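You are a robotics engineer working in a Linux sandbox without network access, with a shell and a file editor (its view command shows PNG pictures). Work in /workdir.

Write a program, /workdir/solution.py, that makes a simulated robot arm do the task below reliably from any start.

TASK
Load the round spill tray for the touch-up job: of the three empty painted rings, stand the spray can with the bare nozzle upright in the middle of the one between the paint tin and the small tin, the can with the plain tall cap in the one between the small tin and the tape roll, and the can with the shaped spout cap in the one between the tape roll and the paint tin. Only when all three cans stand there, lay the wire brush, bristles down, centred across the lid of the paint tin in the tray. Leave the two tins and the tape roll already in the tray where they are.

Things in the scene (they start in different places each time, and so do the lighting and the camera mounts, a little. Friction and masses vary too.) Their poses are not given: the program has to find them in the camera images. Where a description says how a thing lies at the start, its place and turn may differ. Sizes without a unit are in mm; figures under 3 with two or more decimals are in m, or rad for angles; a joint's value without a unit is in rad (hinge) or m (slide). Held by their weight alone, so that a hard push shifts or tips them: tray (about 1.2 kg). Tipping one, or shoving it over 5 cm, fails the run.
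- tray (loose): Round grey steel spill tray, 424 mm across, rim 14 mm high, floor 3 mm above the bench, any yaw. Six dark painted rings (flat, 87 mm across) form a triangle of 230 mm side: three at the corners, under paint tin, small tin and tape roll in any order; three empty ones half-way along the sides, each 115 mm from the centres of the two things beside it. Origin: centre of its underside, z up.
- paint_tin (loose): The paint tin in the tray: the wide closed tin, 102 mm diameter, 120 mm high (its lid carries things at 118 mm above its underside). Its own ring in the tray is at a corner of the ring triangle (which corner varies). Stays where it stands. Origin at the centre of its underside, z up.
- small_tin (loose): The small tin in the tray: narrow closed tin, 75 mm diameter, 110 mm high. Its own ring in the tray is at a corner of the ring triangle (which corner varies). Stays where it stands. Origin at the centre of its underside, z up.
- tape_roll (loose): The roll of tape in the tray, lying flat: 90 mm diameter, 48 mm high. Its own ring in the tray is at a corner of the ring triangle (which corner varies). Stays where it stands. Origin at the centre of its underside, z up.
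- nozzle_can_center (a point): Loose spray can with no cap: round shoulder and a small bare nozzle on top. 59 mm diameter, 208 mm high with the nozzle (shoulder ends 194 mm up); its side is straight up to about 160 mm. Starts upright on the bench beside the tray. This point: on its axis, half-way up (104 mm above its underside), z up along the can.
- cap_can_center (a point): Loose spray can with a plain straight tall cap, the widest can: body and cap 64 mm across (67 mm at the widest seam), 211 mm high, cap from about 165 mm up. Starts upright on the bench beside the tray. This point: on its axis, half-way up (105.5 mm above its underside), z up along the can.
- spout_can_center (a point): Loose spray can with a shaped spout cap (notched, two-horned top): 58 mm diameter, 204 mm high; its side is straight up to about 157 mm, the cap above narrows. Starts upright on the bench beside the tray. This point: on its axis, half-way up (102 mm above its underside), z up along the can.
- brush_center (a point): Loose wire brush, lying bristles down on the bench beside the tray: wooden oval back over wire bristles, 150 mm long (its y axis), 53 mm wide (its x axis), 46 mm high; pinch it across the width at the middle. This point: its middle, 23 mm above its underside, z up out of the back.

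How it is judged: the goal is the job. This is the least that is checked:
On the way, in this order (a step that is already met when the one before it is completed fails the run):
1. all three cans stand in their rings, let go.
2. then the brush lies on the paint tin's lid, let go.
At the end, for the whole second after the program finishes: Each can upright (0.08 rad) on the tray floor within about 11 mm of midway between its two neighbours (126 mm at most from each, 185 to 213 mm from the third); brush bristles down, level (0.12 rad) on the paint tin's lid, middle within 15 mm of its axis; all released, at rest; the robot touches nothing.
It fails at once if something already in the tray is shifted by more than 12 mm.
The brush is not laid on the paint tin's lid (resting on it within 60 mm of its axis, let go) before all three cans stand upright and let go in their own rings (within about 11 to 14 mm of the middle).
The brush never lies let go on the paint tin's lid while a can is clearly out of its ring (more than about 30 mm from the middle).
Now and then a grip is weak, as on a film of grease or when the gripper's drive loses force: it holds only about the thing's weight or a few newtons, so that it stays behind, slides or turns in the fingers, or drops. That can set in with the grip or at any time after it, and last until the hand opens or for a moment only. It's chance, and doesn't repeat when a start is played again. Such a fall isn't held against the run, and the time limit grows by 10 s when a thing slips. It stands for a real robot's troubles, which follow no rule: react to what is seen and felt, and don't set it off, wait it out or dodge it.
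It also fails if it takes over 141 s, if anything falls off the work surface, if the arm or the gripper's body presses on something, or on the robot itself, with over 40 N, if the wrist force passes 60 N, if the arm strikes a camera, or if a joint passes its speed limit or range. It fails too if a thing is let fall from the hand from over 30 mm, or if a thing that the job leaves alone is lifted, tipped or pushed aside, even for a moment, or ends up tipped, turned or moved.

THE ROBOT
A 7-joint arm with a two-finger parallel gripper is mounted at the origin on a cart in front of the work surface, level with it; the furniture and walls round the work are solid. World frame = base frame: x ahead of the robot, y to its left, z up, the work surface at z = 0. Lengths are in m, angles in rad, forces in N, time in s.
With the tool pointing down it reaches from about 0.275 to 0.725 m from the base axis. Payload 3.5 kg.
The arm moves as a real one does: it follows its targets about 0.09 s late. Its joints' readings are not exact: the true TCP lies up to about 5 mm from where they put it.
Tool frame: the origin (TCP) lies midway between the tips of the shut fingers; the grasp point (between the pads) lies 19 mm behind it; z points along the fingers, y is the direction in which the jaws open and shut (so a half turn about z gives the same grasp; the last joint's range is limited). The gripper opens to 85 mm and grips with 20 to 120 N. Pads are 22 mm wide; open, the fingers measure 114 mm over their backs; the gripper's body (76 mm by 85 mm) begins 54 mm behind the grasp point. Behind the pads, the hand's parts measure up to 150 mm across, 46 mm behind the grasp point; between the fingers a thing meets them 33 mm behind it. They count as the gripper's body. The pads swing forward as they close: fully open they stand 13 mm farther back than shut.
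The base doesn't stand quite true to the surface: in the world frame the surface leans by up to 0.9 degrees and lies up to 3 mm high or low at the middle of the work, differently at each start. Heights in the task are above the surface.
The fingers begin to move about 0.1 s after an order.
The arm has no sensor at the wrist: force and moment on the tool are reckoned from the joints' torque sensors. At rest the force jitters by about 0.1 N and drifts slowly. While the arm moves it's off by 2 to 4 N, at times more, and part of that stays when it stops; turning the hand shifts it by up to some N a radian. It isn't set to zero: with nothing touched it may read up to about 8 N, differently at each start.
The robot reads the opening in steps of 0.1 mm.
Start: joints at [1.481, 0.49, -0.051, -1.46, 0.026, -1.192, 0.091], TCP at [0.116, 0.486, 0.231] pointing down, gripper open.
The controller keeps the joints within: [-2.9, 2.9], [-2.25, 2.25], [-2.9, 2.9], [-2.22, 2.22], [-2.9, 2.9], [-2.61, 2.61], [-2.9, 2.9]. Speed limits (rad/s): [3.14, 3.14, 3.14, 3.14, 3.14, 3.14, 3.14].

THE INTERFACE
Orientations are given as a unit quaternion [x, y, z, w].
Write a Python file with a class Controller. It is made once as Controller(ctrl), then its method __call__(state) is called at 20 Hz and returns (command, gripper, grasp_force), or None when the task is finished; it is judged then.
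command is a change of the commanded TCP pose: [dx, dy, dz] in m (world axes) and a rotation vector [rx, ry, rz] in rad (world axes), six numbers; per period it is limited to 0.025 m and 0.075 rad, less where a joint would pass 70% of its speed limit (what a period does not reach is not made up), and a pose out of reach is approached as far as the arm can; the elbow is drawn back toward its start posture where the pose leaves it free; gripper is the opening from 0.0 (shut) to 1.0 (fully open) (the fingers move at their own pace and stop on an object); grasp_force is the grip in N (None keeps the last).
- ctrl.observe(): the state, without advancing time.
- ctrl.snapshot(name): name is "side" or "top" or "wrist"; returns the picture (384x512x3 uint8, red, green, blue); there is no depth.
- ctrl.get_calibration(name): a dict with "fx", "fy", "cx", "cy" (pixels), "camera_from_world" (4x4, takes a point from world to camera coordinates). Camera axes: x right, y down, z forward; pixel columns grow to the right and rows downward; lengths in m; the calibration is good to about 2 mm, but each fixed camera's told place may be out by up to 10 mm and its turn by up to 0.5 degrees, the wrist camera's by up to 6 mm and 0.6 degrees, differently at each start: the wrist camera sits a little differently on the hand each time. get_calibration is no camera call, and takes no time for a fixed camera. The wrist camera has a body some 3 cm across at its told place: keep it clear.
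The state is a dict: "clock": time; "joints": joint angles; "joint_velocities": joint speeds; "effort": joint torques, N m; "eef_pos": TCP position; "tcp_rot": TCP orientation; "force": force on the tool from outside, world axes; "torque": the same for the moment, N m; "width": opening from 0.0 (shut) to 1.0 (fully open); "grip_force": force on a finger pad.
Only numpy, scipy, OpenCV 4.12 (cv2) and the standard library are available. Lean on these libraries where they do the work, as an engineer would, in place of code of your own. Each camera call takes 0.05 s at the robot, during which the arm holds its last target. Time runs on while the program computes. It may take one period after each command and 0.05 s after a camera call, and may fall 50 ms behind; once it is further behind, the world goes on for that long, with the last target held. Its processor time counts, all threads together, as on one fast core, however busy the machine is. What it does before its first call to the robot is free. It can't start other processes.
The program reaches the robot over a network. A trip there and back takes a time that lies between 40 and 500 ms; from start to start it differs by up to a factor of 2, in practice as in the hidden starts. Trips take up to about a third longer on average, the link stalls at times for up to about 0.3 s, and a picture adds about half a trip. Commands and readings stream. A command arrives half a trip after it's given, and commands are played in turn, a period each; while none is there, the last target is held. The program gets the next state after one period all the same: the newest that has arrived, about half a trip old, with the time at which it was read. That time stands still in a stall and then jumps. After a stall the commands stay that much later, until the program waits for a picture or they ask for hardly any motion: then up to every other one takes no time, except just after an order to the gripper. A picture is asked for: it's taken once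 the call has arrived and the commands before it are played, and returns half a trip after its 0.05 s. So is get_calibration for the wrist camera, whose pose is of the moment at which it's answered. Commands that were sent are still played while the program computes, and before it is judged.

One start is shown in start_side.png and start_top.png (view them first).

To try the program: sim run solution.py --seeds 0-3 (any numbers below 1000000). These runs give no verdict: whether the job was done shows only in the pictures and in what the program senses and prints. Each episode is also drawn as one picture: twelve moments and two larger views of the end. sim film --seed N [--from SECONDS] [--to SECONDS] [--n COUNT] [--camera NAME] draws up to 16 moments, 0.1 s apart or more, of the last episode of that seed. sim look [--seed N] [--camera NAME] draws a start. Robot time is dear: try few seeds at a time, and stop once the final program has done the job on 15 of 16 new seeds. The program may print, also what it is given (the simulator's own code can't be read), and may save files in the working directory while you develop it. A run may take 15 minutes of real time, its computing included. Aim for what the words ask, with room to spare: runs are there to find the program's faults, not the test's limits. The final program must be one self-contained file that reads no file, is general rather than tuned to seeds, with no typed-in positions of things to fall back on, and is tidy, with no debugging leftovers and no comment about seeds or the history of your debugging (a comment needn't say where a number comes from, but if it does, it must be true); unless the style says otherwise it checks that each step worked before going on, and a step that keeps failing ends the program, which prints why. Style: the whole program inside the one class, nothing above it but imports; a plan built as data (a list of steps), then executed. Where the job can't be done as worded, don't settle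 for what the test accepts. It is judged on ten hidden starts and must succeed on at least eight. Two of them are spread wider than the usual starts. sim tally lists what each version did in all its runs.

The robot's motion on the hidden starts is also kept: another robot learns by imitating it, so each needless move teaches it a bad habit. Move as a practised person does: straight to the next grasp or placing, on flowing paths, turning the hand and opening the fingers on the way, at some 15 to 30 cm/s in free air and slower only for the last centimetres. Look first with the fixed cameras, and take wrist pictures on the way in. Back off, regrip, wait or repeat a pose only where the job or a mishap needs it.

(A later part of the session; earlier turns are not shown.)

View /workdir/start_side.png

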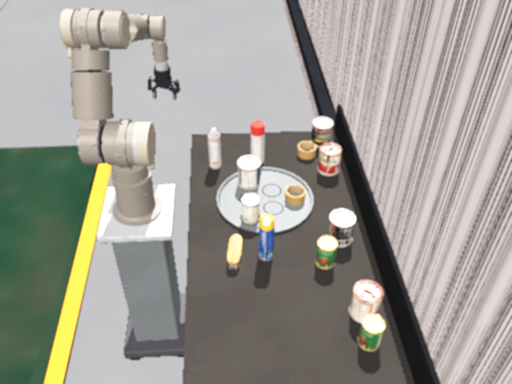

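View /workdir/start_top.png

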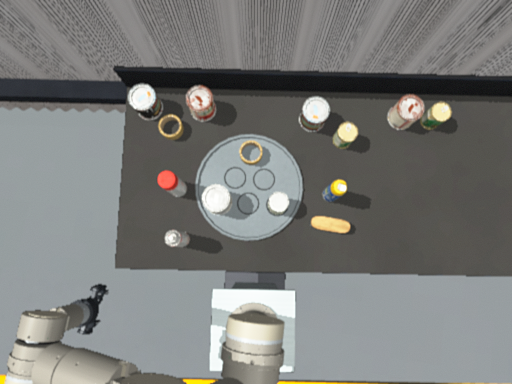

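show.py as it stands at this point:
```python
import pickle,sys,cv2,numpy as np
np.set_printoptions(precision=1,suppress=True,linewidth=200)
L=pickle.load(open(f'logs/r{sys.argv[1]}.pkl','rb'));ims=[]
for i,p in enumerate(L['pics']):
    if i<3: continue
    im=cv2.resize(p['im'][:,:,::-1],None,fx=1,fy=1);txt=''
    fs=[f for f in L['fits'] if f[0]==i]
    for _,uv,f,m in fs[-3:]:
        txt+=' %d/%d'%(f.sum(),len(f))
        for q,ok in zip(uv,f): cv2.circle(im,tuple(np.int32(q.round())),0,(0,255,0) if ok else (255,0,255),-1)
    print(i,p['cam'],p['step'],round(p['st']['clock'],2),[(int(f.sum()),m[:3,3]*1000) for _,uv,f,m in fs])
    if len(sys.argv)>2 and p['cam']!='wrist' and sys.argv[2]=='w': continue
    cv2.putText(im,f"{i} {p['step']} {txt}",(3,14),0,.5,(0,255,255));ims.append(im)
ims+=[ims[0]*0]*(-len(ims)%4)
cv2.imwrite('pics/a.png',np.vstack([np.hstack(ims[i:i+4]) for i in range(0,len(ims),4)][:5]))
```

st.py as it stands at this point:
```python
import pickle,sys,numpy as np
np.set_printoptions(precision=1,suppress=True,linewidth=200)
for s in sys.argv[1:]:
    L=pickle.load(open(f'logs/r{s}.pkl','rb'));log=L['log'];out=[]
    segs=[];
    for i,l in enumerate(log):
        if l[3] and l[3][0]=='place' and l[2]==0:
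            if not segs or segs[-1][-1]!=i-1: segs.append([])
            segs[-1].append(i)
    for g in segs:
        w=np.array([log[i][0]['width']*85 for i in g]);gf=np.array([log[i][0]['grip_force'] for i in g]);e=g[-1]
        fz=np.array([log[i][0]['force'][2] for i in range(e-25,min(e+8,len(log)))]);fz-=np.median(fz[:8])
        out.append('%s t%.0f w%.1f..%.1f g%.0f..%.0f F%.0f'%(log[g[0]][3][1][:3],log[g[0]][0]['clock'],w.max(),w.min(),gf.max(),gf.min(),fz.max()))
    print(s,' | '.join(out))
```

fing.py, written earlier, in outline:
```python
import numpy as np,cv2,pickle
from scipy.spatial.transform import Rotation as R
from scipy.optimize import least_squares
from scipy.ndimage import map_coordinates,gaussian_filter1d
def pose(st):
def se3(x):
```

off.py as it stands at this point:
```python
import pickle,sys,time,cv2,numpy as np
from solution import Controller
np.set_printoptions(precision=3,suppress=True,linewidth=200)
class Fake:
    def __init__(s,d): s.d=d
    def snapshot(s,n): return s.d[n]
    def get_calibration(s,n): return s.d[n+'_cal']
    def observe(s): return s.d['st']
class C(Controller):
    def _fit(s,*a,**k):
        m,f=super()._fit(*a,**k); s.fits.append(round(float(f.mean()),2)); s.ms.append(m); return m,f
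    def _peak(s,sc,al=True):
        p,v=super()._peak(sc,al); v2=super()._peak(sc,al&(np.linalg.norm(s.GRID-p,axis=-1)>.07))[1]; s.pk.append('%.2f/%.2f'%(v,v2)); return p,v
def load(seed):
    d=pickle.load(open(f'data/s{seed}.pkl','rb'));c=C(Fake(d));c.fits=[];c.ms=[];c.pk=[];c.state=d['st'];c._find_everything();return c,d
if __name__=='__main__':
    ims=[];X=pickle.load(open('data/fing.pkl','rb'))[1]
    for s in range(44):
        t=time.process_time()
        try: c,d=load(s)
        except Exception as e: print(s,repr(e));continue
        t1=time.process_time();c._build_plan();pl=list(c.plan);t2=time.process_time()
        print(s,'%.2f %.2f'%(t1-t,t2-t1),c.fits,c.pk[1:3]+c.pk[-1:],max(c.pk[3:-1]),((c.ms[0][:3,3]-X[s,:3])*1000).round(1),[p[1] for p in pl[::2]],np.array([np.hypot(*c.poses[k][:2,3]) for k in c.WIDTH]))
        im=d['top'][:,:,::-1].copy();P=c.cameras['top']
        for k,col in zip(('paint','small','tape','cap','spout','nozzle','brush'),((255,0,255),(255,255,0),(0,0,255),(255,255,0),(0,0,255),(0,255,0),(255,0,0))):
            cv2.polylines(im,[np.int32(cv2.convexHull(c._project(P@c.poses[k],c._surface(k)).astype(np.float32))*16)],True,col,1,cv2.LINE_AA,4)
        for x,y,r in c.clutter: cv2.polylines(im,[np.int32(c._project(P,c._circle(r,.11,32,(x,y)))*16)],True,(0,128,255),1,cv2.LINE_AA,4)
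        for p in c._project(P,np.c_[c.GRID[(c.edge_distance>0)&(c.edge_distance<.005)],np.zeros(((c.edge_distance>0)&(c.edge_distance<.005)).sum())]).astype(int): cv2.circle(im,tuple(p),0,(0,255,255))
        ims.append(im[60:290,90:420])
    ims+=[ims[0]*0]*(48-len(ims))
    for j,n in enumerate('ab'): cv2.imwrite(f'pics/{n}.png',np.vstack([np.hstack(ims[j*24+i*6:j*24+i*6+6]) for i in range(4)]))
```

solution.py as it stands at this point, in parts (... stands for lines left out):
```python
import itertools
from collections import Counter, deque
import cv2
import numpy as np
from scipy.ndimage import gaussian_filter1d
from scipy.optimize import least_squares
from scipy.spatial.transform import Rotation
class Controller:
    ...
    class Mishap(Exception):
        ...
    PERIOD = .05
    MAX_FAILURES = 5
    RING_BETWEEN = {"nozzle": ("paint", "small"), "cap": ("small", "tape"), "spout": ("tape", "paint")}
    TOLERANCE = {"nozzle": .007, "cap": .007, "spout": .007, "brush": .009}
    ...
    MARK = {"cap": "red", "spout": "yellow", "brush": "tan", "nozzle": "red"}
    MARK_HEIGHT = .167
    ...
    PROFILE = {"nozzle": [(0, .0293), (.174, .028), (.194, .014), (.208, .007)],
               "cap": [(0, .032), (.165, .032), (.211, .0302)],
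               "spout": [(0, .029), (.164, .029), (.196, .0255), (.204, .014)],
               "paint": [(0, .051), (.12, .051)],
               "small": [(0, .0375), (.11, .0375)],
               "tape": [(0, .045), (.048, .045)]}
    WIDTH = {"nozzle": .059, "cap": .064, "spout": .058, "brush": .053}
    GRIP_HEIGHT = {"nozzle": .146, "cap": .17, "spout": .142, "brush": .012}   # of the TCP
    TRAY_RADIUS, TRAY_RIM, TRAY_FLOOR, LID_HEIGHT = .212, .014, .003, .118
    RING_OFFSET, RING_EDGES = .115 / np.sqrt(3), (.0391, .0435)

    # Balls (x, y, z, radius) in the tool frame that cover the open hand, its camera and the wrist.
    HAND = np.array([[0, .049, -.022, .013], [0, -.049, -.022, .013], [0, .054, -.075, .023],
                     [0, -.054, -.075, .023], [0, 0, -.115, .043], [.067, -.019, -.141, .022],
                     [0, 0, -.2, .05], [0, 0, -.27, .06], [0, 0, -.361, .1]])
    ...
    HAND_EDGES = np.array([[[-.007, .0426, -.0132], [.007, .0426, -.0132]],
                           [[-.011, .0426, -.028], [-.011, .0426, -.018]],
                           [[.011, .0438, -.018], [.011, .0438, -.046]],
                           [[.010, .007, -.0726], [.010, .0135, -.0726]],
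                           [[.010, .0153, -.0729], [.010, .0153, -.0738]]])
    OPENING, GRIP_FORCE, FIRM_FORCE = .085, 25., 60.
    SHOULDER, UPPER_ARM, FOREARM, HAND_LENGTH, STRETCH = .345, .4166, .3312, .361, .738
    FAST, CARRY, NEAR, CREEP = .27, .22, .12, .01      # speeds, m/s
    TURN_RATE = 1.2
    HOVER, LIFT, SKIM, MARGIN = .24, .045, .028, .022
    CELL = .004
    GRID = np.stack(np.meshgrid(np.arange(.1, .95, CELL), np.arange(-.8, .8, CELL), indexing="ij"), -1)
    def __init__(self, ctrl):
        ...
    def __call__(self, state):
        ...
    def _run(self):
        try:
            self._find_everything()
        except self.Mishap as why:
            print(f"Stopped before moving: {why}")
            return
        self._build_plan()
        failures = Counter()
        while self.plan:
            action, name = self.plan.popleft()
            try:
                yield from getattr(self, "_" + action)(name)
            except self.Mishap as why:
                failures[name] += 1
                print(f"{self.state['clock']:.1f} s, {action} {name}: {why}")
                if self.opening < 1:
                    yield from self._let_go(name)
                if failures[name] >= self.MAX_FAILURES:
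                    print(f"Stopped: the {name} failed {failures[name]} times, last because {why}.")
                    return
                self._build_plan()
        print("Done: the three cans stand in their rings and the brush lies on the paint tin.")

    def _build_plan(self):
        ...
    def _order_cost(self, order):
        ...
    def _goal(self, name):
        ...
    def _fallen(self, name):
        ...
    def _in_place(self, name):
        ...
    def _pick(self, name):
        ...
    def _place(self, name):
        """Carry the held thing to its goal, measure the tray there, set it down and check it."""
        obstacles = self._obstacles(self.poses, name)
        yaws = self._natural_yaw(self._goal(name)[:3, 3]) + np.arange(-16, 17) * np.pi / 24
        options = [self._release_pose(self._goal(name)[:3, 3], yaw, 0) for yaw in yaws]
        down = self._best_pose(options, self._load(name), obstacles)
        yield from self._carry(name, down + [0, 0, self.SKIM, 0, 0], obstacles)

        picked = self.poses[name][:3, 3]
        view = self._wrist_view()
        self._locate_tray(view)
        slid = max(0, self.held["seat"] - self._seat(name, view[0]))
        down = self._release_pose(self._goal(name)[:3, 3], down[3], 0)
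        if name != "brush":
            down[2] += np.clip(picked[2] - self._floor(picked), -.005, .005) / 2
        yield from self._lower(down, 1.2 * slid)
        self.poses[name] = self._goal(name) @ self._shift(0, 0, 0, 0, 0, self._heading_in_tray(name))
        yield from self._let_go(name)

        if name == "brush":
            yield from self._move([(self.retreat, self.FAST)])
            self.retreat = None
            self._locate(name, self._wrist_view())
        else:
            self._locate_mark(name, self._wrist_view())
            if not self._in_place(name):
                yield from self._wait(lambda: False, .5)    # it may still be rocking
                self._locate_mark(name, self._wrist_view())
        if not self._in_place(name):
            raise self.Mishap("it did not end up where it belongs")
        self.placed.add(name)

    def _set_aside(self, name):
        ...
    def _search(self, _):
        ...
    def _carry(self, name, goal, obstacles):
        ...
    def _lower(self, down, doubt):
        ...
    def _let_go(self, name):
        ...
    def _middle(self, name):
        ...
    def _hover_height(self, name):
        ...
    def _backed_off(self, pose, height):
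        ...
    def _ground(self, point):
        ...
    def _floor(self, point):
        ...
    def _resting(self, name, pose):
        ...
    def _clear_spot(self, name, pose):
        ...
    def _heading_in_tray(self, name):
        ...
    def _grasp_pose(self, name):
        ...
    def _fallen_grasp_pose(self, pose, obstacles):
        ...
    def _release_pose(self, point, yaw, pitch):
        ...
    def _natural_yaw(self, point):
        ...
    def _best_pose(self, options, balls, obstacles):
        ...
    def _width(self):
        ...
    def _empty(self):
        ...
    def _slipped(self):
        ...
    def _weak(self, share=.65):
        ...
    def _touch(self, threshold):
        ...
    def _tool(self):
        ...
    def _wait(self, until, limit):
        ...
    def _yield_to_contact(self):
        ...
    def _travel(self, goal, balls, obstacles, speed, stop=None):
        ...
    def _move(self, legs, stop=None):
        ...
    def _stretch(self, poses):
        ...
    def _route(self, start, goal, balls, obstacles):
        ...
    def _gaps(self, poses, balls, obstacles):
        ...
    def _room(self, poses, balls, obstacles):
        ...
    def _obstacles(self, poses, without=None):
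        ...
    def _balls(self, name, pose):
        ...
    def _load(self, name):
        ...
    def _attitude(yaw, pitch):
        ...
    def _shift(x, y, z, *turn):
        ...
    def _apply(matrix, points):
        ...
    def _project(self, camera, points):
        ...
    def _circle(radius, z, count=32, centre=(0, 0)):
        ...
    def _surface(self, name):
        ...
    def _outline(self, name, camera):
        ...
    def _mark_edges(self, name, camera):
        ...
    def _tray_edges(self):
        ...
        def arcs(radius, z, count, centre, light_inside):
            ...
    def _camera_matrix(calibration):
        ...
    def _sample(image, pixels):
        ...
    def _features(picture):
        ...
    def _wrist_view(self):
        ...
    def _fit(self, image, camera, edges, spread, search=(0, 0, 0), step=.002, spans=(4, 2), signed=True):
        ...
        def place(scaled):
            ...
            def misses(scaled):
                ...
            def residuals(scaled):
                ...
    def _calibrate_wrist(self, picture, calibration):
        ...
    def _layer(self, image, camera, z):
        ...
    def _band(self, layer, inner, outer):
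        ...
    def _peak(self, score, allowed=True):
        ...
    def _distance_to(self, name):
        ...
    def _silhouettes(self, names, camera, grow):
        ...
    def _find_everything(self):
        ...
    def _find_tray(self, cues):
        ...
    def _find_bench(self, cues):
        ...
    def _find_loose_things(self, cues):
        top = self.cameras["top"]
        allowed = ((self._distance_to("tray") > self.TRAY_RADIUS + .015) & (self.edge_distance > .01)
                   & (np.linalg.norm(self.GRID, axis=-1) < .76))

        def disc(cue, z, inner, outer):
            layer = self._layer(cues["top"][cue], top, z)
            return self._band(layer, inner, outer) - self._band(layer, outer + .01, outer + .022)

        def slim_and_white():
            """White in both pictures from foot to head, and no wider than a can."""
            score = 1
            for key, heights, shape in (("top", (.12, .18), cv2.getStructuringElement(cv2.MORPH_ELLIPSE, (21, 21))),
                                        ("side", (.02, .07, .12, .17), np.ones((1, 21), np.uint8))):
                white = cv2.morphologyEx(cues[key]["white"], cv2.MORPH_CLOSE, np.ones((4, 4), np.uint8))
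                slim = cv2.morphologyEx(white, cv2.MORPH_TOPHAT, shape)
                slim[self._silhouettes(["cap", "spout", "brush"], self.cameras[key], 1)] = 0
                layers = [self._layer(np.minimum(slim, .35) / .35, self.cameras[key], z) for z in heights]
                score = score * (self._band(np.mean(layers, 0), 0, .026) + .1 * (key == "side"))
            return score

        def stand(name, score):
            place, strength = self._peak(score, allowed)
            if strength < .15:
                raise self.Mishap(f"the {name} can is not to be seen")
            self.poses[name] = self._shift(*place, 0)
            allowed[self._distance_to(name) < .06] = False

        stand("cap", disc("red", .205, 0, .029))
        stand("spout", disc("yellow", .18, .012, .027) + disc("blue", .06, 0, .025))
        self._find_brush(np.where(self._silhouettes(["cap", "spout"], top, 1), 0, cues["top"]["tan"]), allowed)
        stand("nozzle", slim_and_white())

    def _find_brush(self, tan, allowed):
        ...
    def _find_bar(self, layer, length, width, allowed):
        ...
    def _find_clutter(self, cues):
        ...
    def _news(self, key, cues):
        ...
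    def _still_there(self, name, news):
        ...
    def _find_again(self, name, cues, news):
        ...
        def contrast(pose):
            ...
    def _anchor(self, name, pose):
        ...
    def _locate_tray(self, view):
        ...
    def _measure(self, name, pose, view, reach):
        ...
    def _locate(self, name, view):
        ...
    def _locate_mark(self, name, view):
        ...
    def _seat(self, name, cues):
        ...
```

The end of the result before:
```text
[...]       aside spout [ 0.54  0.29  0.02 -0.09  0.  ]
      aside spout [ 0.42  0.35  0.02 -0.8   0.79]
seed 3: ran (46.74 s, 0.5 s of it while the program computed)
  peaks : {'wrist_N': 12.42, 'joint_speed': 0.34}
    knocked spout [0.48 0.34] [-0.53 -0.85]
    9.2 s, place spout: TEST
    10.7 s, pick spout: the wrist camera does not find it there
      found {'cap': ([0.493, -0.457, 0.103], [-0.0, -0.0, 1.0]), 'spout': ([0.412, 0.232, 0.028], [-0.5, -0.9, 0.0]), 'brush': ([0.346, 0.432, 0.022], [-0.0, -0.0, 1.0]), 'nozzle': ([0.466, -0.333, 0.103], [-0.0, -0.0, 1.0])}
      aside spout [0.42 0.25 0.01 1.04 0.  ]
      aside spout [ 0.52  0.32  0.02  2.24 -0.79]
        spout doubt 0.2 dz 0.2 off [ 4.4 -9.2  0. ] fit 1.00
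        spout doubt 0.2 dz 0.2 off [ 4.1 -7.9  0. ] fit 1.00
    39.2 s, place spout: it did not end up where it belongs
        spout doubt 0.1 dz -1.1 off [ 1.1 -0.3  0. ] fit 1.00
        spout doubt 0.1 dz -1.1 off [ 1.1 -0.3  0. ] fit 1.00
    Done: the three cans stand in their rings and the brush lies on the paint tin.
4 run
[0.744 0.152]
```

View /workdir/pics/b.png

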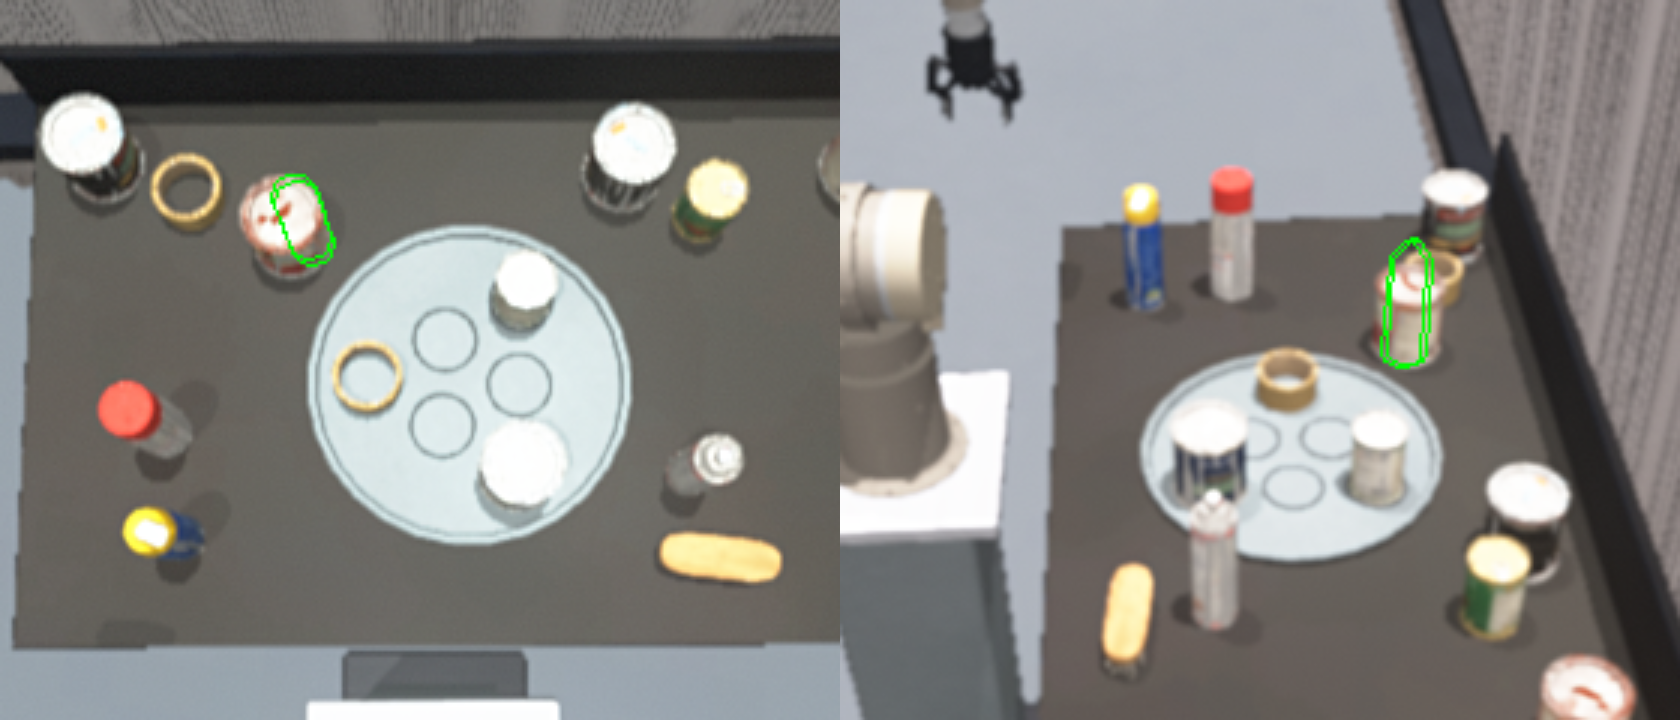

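```bash
cd /workdir; sim film --seed 2 --from 25 --to 34.28 --n 12 --camera wrist;sim film --seed 2 --from 25 --to 34.28 --n 12 --camera side;  python3 - <<'E'
import pickle,cv2,numpy as np
L=pickle.load(open('logs/r3.pkl','rb'));L['pics']=L['pics'][:3]+L['pics'][3:]
E
python3 show.py 3 w; python3 st.py 3
```

View /workdir/pics/part_2_2.png

View /workdir/pics/a.png

```text
picture: /workdir/pics/part_2_2.png
picture: /workdir/pics/part_3_2.png
3 wrist ('pick', 'spout') 2.9 [(57, array([ 3.8, 11.1,  0.4])), (83, array([-3.8,  4.4, -0.5])), (58, array([2.8, 3.8, 0.4]))]
4 wrist ('pick', 'spout') 4.85 [(26, array([-0. , -0. ,  4.6]))]
5 wrist ('pick', 'spout') 10.71 [(21, array([  1.2, -27. ,  -0.1]))]
6 top ('search', 'spout') 12.86 []
7 side ('search', 'spout') 13.08 []
8 wrist ('pick', 'spout') 15.31 [(70, array([-3.2, -5.8, -0.2]))]
9 wrist ('pick', 'spout') 17.76 [(0, array([0., 0., 0.]))]
10 wrist ('pick', 'spout') 23.05 [(68, array([ 0.2, -0.5, -0.7]))]
11 wrist ('pick', 'spout') 26.74 [(30, array([ 0. , -0. , -1.4]))]
12 wrist ('pick', 'spout') 32.29 [(47, array([-7.7,  1.1, -1.1]))]
13 wrist ('pick', 'spout') 34.18 [(18, array([ 0.,  0., 16.]))]
14 wrist ('place', 'spout') 36.92 [(146, array([-1.3,  0.2, -1.2])), (18, array([ 0. ,  0. , 15.8]))]
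15 wrist ('place', 'spout') 38.52 [(30, array([ 8.9, -5. , -0. ]))]
16 wrist ('place', 'spout') 39.2 [(30, array([-0.9,  0.9, -0. ]))]
17 wrist ('pick', 'spout') 40.4 [(59, array([-1.2,  0.4, -2.3]))]
18 wrist ('pick', 'spout') 42.31 [(22, array([0. , 0. , 2.3]))]
19 wrist ('place', 'spout') 43.4 [(143, array([-2.3,  0.6, -0.2])), (22, array([0. , 0. , 2.2]))]
20 wrist ('place', 'spout') 45.03 [(30, array([ 1.1,  0.4, -0. ]))]
21 top ('end', '') 45.22 []
22 side ('end', '') 45.4 []
3 spo t6 w85.0..0.0 g0..0 F1 | spo t34 w55.5..55.5 g27..26 F12 | spo t42 w55.5..55.5 g27..25 F4
```

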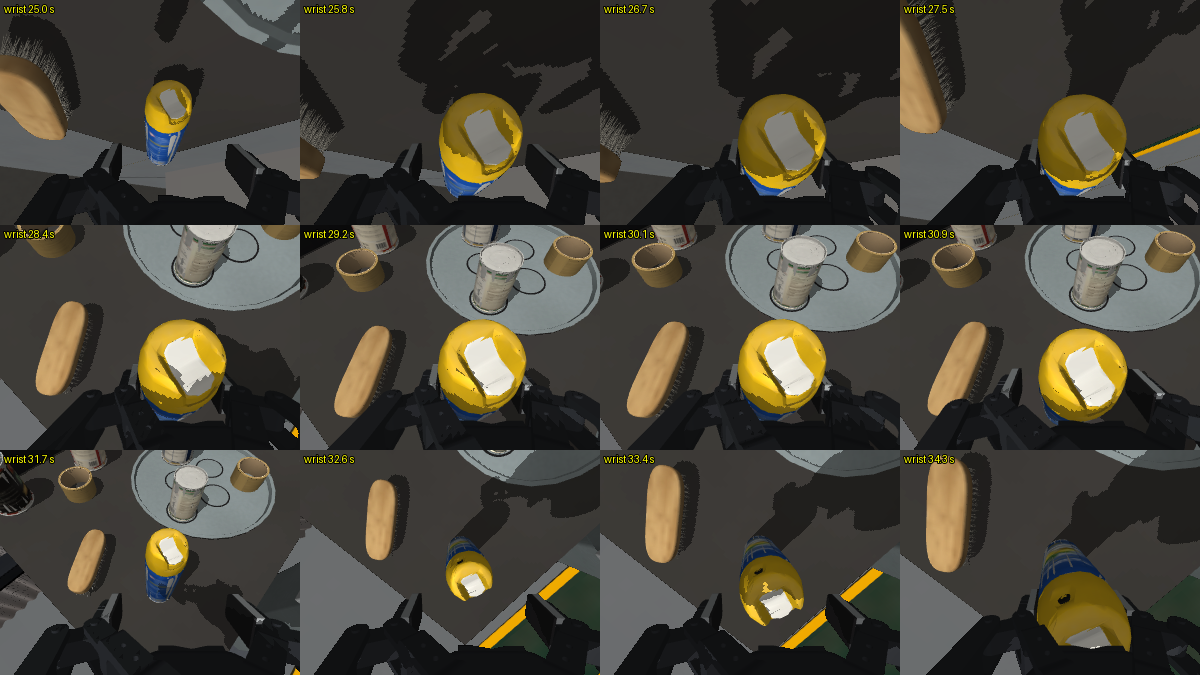

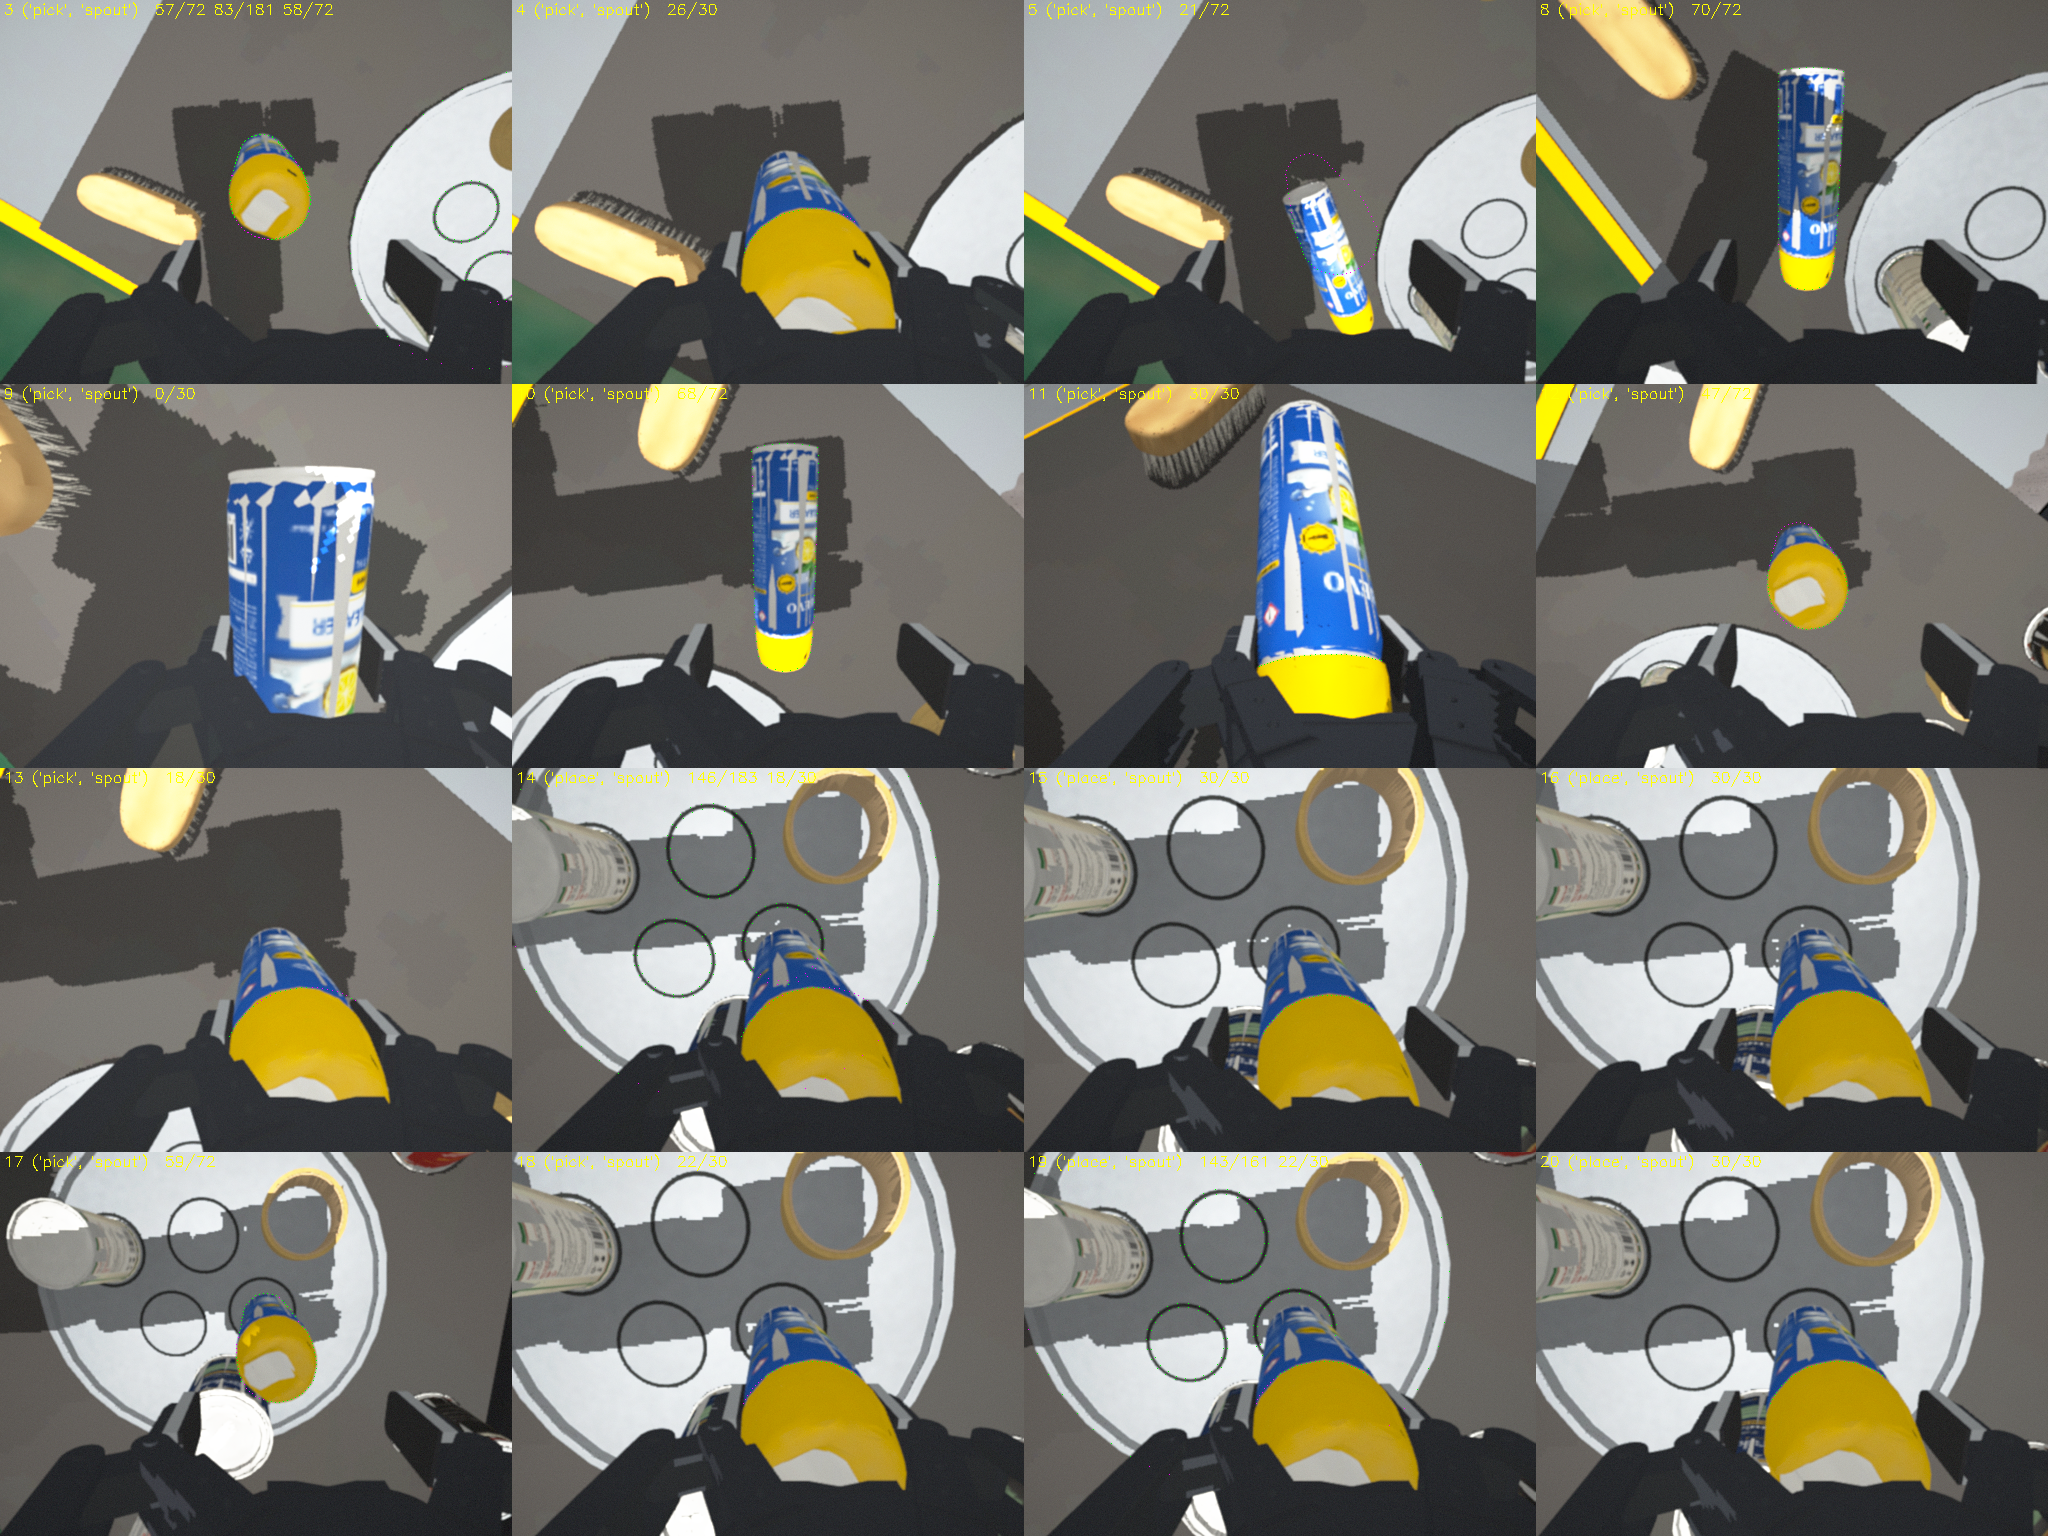

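```bash
cd /workdir; cat > ev.py <<'E'
import pickle,numpy as np,cv2,sys
from solution import Controller as C
from fing import pose
np.set_printoptions(precision=1,suppress=True,linewidth=200)
c=C(None);R={}
for s in [3,0,1]+list(range(13,29)):
    L=pickle.load(open(f'logs/r{s}.pkl','rb'));P=L['pics']
    for i,p in enumerate(P):
        if p['cam']=='wrist' and p['step'] and p['step'][0]=='place' and p['held'] and p['step'][1]!='brush' and (s,p['step'][1]) not in((26,'cap'),(18,'spout'),(22,'nozzle'),(23,'nozzle')):
            n=p['step'][1];hv=[q for q in P[:i] if q['cam']=='wrist' and q['step']==('pick',n) and q['st']['width']>.9][-1]
            A=p['poses'][n];h=p['held']['pose'];cam=hv['cams']['wrist']@np.linalg.inv(pose(hv['st']))@A;cu=c._features(hv['im'])
            ch=p['cams']['wrist']@h;ci=c._features(p['im'])
            tm,_=c._fit(ci[c.MARK[n]],ch,c._mark_edges(n,ch),[.005,.005]+[1e-5]*4,(.01,.01,0),.001)
            tx=(h@tm)[0,3]-h[0,3]
            eo=c._outline(n,cam);em=c._mark_edges(n,cam);out=[tx]
            for e in (np.r_[eo,em],np.r_[eo[eo[:,0,2]<.17],em]):
                m,f=c._fit(cu['vivid'],cam,e,[.02,.02,.001,1e-4,1e-4,1e-4],(.026,.026,0),spans=(6,3,2));d=(h@m)[:3,3]-h[:3,3];out+=[tx-d[0],d[1],-d[2],f.mean()/1000*10]
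            # lower outline in the hand
            R.setdefault(n,[]).append(np.array(out)*1000)
for n in R:
    r=np.array(R[n]);print(n,r.mean(0),r.std(0),abs(r).max(0))
print(np.array(R['spout']))
E
python3 ev.py
```

```text
spout [-0.6  0.1  0.2 -1.1  8.7 -0.   0.2  0.3  9.3] [1.6 1.3 0.2 0.9 0.6 1.3 0.2 0.5 0.3] [6.3 4.5 0.6 3.2 9.7 4.7 0.5 1.1 9.6]
nozzle [ 0.2  0.4  0.  -0.2  9.4  0.3  0.   0.2  9.3] [1.2 1.1 0.1 0.6 0.3 1.1 0.2 0.5 0.3] [ 3.8  3.7  0.3  1.4 10.   3.6  0.4  1.4  9.8]
cap [-0.3  0.4  0.2 -0.9  9.4  0.3  0.3  0.5  9.2] [0.7 0.8 0.1 0.4 0.4 0.8 0.3 0.3 0.6] [2.2 2.9 0.4 1.5 9.8 2.9 0.7 1.  9.8]
[[-6.3 -4.5  0.6 -3.2  8.  -4.7  0.5 -0.   8.3]
 [-0.6  0.5  0.5 -2.3  9.   0.2  0.5 -0.   9.1]
 [-0.8  0.1  0.1 -0.2  8.6 -0.   0.1  0.9  9.6]
 [-0.5  0.4  0.2 -1.5  8.4  0.2  0.2  0.4  9.4]
 [ 1.6  2.   0.2 -1.3  7.8  1.9  0.2 -0.5  9. ]
 [ 0.9  1.2  0.1 -0.7  9.5  1.1  0.1  0.3  9.3]
 [ 0.3  0.5  0.2 -0.2  8.7  0.5  0.3  0.6  9.3]
 [-0.5  0.5  0.4 -1.7  9.4  0.2  0.2  0.4  9.4]
 [ 0.8  0.5 -0.2  1.1  8.9  0.5 -0.1  0.5  9.6]
 [ 0.   0.5  0.2 -1.   9.5  0.4  0.1 -0.8  9.4]
 [-0.6  0.   0.1 -1.   9.7 -0.1  0.1  0.3  9.6]
 [-0.5  0.2  0.1 -1.1  9.  -0.   0.3  0.2  9.5]
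 [-0.4  0.2  0.3 -0.8  8.5 -0.1  0.3  0.6  8.7]
 [-1.  -0.   0.1 -1.8  7.9 -0.1 -0.1  0.2  9.5]
 [-0.1  0.4  0.  -1.   7.9  0.4 -0.2  0.6  9.3]
 [-2.  -0.6  0.4 -0.9  7.8 -0.7  0.3  1.1  9.3]
 [-1.4 -0.2  0.6 -1.5  8.3 -0.3  0.4  0.7  9.5]]
```

```bash
cd /workdir; python3 - <<'E'
exec(open('ed.py').read())
r1('{"nozzle": .146, "cap": .17, "spout": .142, "brush": .012}','{"nozzle": .148, "cap": .17, "spout": .151, "brush": .012}')
r1('''        yield from self._let_go(name)
        self._build_plan()''','''        yield from self._let_go(name)
        yield from self._wait(lambda: not standing, 1.5)    # a can that was just stood up rocks for a while
        self._build_plan()''')
rep('        def stand(name, score):','        stand("cap"','''        def outline_share(name, pose):
            """The share of a can's outline that the two pictures bear out."""
            views = [(cues[key]["vivid"], self.cameras[key] @ pose) for key in cues]
            return np.mean([self._fit(image, camera, self._outline(name, camera), [.005, .005] + [1e-5] * 4,
                                      (.008, .008, 0), .004, (1,))[1] for image, camera in views])

        def stand(name, score):
            """Put a can at the best peak of its score; rival peaks are judged by their outline as well."""
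            peaks, left = [], allowed.copy()
            for _ in range(3):
                place, strength = self._peak(score, left)
                left &= np.linalg.norm(self.GRID - place, axis=-1) > .07
                if strength > .15 and not (peaks and strength < .5 * peaks[0][1]):
                    peaks.append((self._shift(*place, 0), strength))
            if not peaks:
                raise self.Mishap(f"the {name} can is not to be seen")
            if len(peaks) > 1:
                peaks.sort(key=lambda peak: -peak[1] * outline_share(name, peak[0]) ** 2)
            self.poses[name] = peaks[0][0]
            allowed[self._distance_to(name) < .06] = False

''')
r1('''                white = cv2.morphologyEx(cues[key]["white"], cv2.MORPH_CLOSE, np.ones((4, 4), np.uint8))
''','''                white = cv2.morphologyEx(cues[key]["white"], cv2.MORPH_CLOSE, np.ones((5, 5), np.uint8))
''')
save()
E
sed -i 's/s.pk.append(/s.pk.append(/' off.py; cat > off2.py <<'E'
import off,numpy as np,cv2,glob,pickle,sys
from off import *
res=[]
for s in range(int(sys.argv[1]),int(sys.argv[2])):
    c,d=load(s);cu={k:c._features(d[k]) for k in('top','side')}
    def sh(p):
        return np.mean([c._fit(cu[k]['vivid'],c.cameras[k]@p,c._outline('nozzle',c.cameras[k]@p),[.005,.005]+[1e-5]*4,(.008,.008,0),.004,(1,))[1] for k in cu])
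    res.append(f"{s}: {c.pk[-3]} {c.poses['nozzle'][:2,3]} sh{sh(c.poses['nozzle']):.2f} tins {max(sh(c._shift(x-.01,y+dy,0)) for x,y,r in c.clutter for dy in(-.02,0,.02)):.2f}")
for i in range(0,len(res),3): print(' | '.join(res[i:i+3]))
E
python3 off2.py 0 44
```

```text
0: 0.96/0.03 [0.396 0.264] sh0.70 tins 0.55 | 1: 0.89/0.05 [ 0.536 -0.396] sh0.51 tins 0.32 | 2: 1.01/0.06 [ 0.32  -0.292] sh0.80 tins 0.40
3: 0.50/0.03 [ 0.468 -0.336] sh0.65 tins 0.45 | 4: 0.42/0.05 [ 0.512 -0.244] sh0.48 tins 0.38 | 5: 0.41/0.03 [0.472 0.4  ] sh0.40 tins 0.33
6: 0.58/0.06 [0.6 0.4] sh0.72 tins 0.40 | 7: 0.63/0.01 [0.62  0.288] sh0.70 tins 0.38 | 8: 0.54/0.03 [ 0.464 -0.424] sh0.69 tins 0.40
9: 0.67/0.03 [ 0.464 -0.312] sh0.78 tins 0.37 | 10: 0.65/0.05 [0.488 0.26 ] sh0.62 tins 0.32 | 11: 0.95/0.04 [0.32 0.28] sh0.95 tins 0.34
12: 0.77/0.02 [ 0.564 -0.368] sh0.58 tins 0.43 | 13: 0.39/0.07 [0.52 0.46] sh0.67 tins 0.43 | 14: 0.68/0.08 [ 0.6   -0.248] sh0.85 tins 0.42
15: 0.80/0.06 [0.488 0.336] sh0.72 tins 0.36 | 16: 0.81/0.03 [ 0.496 -0.424] sh0.64 tins 0.31 | 17: 0.88/0.03 [0.352 0.296] sh0.82 tins 0.40
18: 0.91/0.05 [ 0.416 -0.356] sh0.90 tins 0.33 | 19: 1.00/0.03 [ 0.308 -0.308] sh0.59 tins 0.44 | 20: 0.85/0.15 [ 0.5 -0.5] sh0.76 tins 0.42
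21: 0.95/0.06 [ 0.524 -0.356] sh0.52 tins 0.36 | 22: 0.36/0.03 [0.58  0.424] sh0.76 tins 0.44 | 23: 0.91/0.07 [ 0.6   -0.372] sh0.93 tins 0.38
24: 0.64/0.03 [ 0.42  -0.236] sh0.40 tins 0.34 | 25: 0.75/0.11 [ 0.356 -0.44 ] sh0.88 tins 0.43 | 26: 0.91/0.06 [ 0.404 -0.416] sh0.74 tins 0.39
27: 0.85/0.02 [ 0.54  -0.392] sh0.27 tins 0.35 | 28: 0.98/0.04 [0.528 0.296] sh0.78 tins 0.36 | 29: 0.93/0.07 [ 0.46  -0.424] sh0.78 tins 0.49
30: 1.02/0.11 [0.364 0.396] sh0.64 tins 0.35 | 31: 0.50/0.06 [0.392 0.408] sh0.56 tins 0.45 | 32: 0.52/0.03 [ 0.484 -0.424] sh0.44 tins 0.31
33: 0.93/0.14 [0.504 0.364] sh0.75 tins 0.33 | 34: 0.76/0.04 [0.412 0.272] sh0.74 tins 0.37 | 35: 0.47/0.03 [0.5   0.304] sh0.58 tins 0.38
36: 0.57/0.49 [ 0.436 -0.344] sh0.76 tins 0.37 | 37: 0.75/0.03 [ 0.6   -0.392] sh0.83 tins 0.33 | 38: 0.58/0.07 [ 0.388 -0.312] sh0.66 tins 0.38
39: 0.82/0.08 [ 0.472 -0.472] sh0.72 tins 0.44 | 40: 0.91/0.04 [ 0.568 -0.372] sh0.84 tins 0.40 | 41: 0.47/0.03 [0.44  0.348] sh0.74 tins 0.32
42: 0.68/0.05 [0.444 0.344] sh0.85 tins 0.36 | 43: 0.44/0.03 [0.464 0.368] sh0.62 tins 0.39
```

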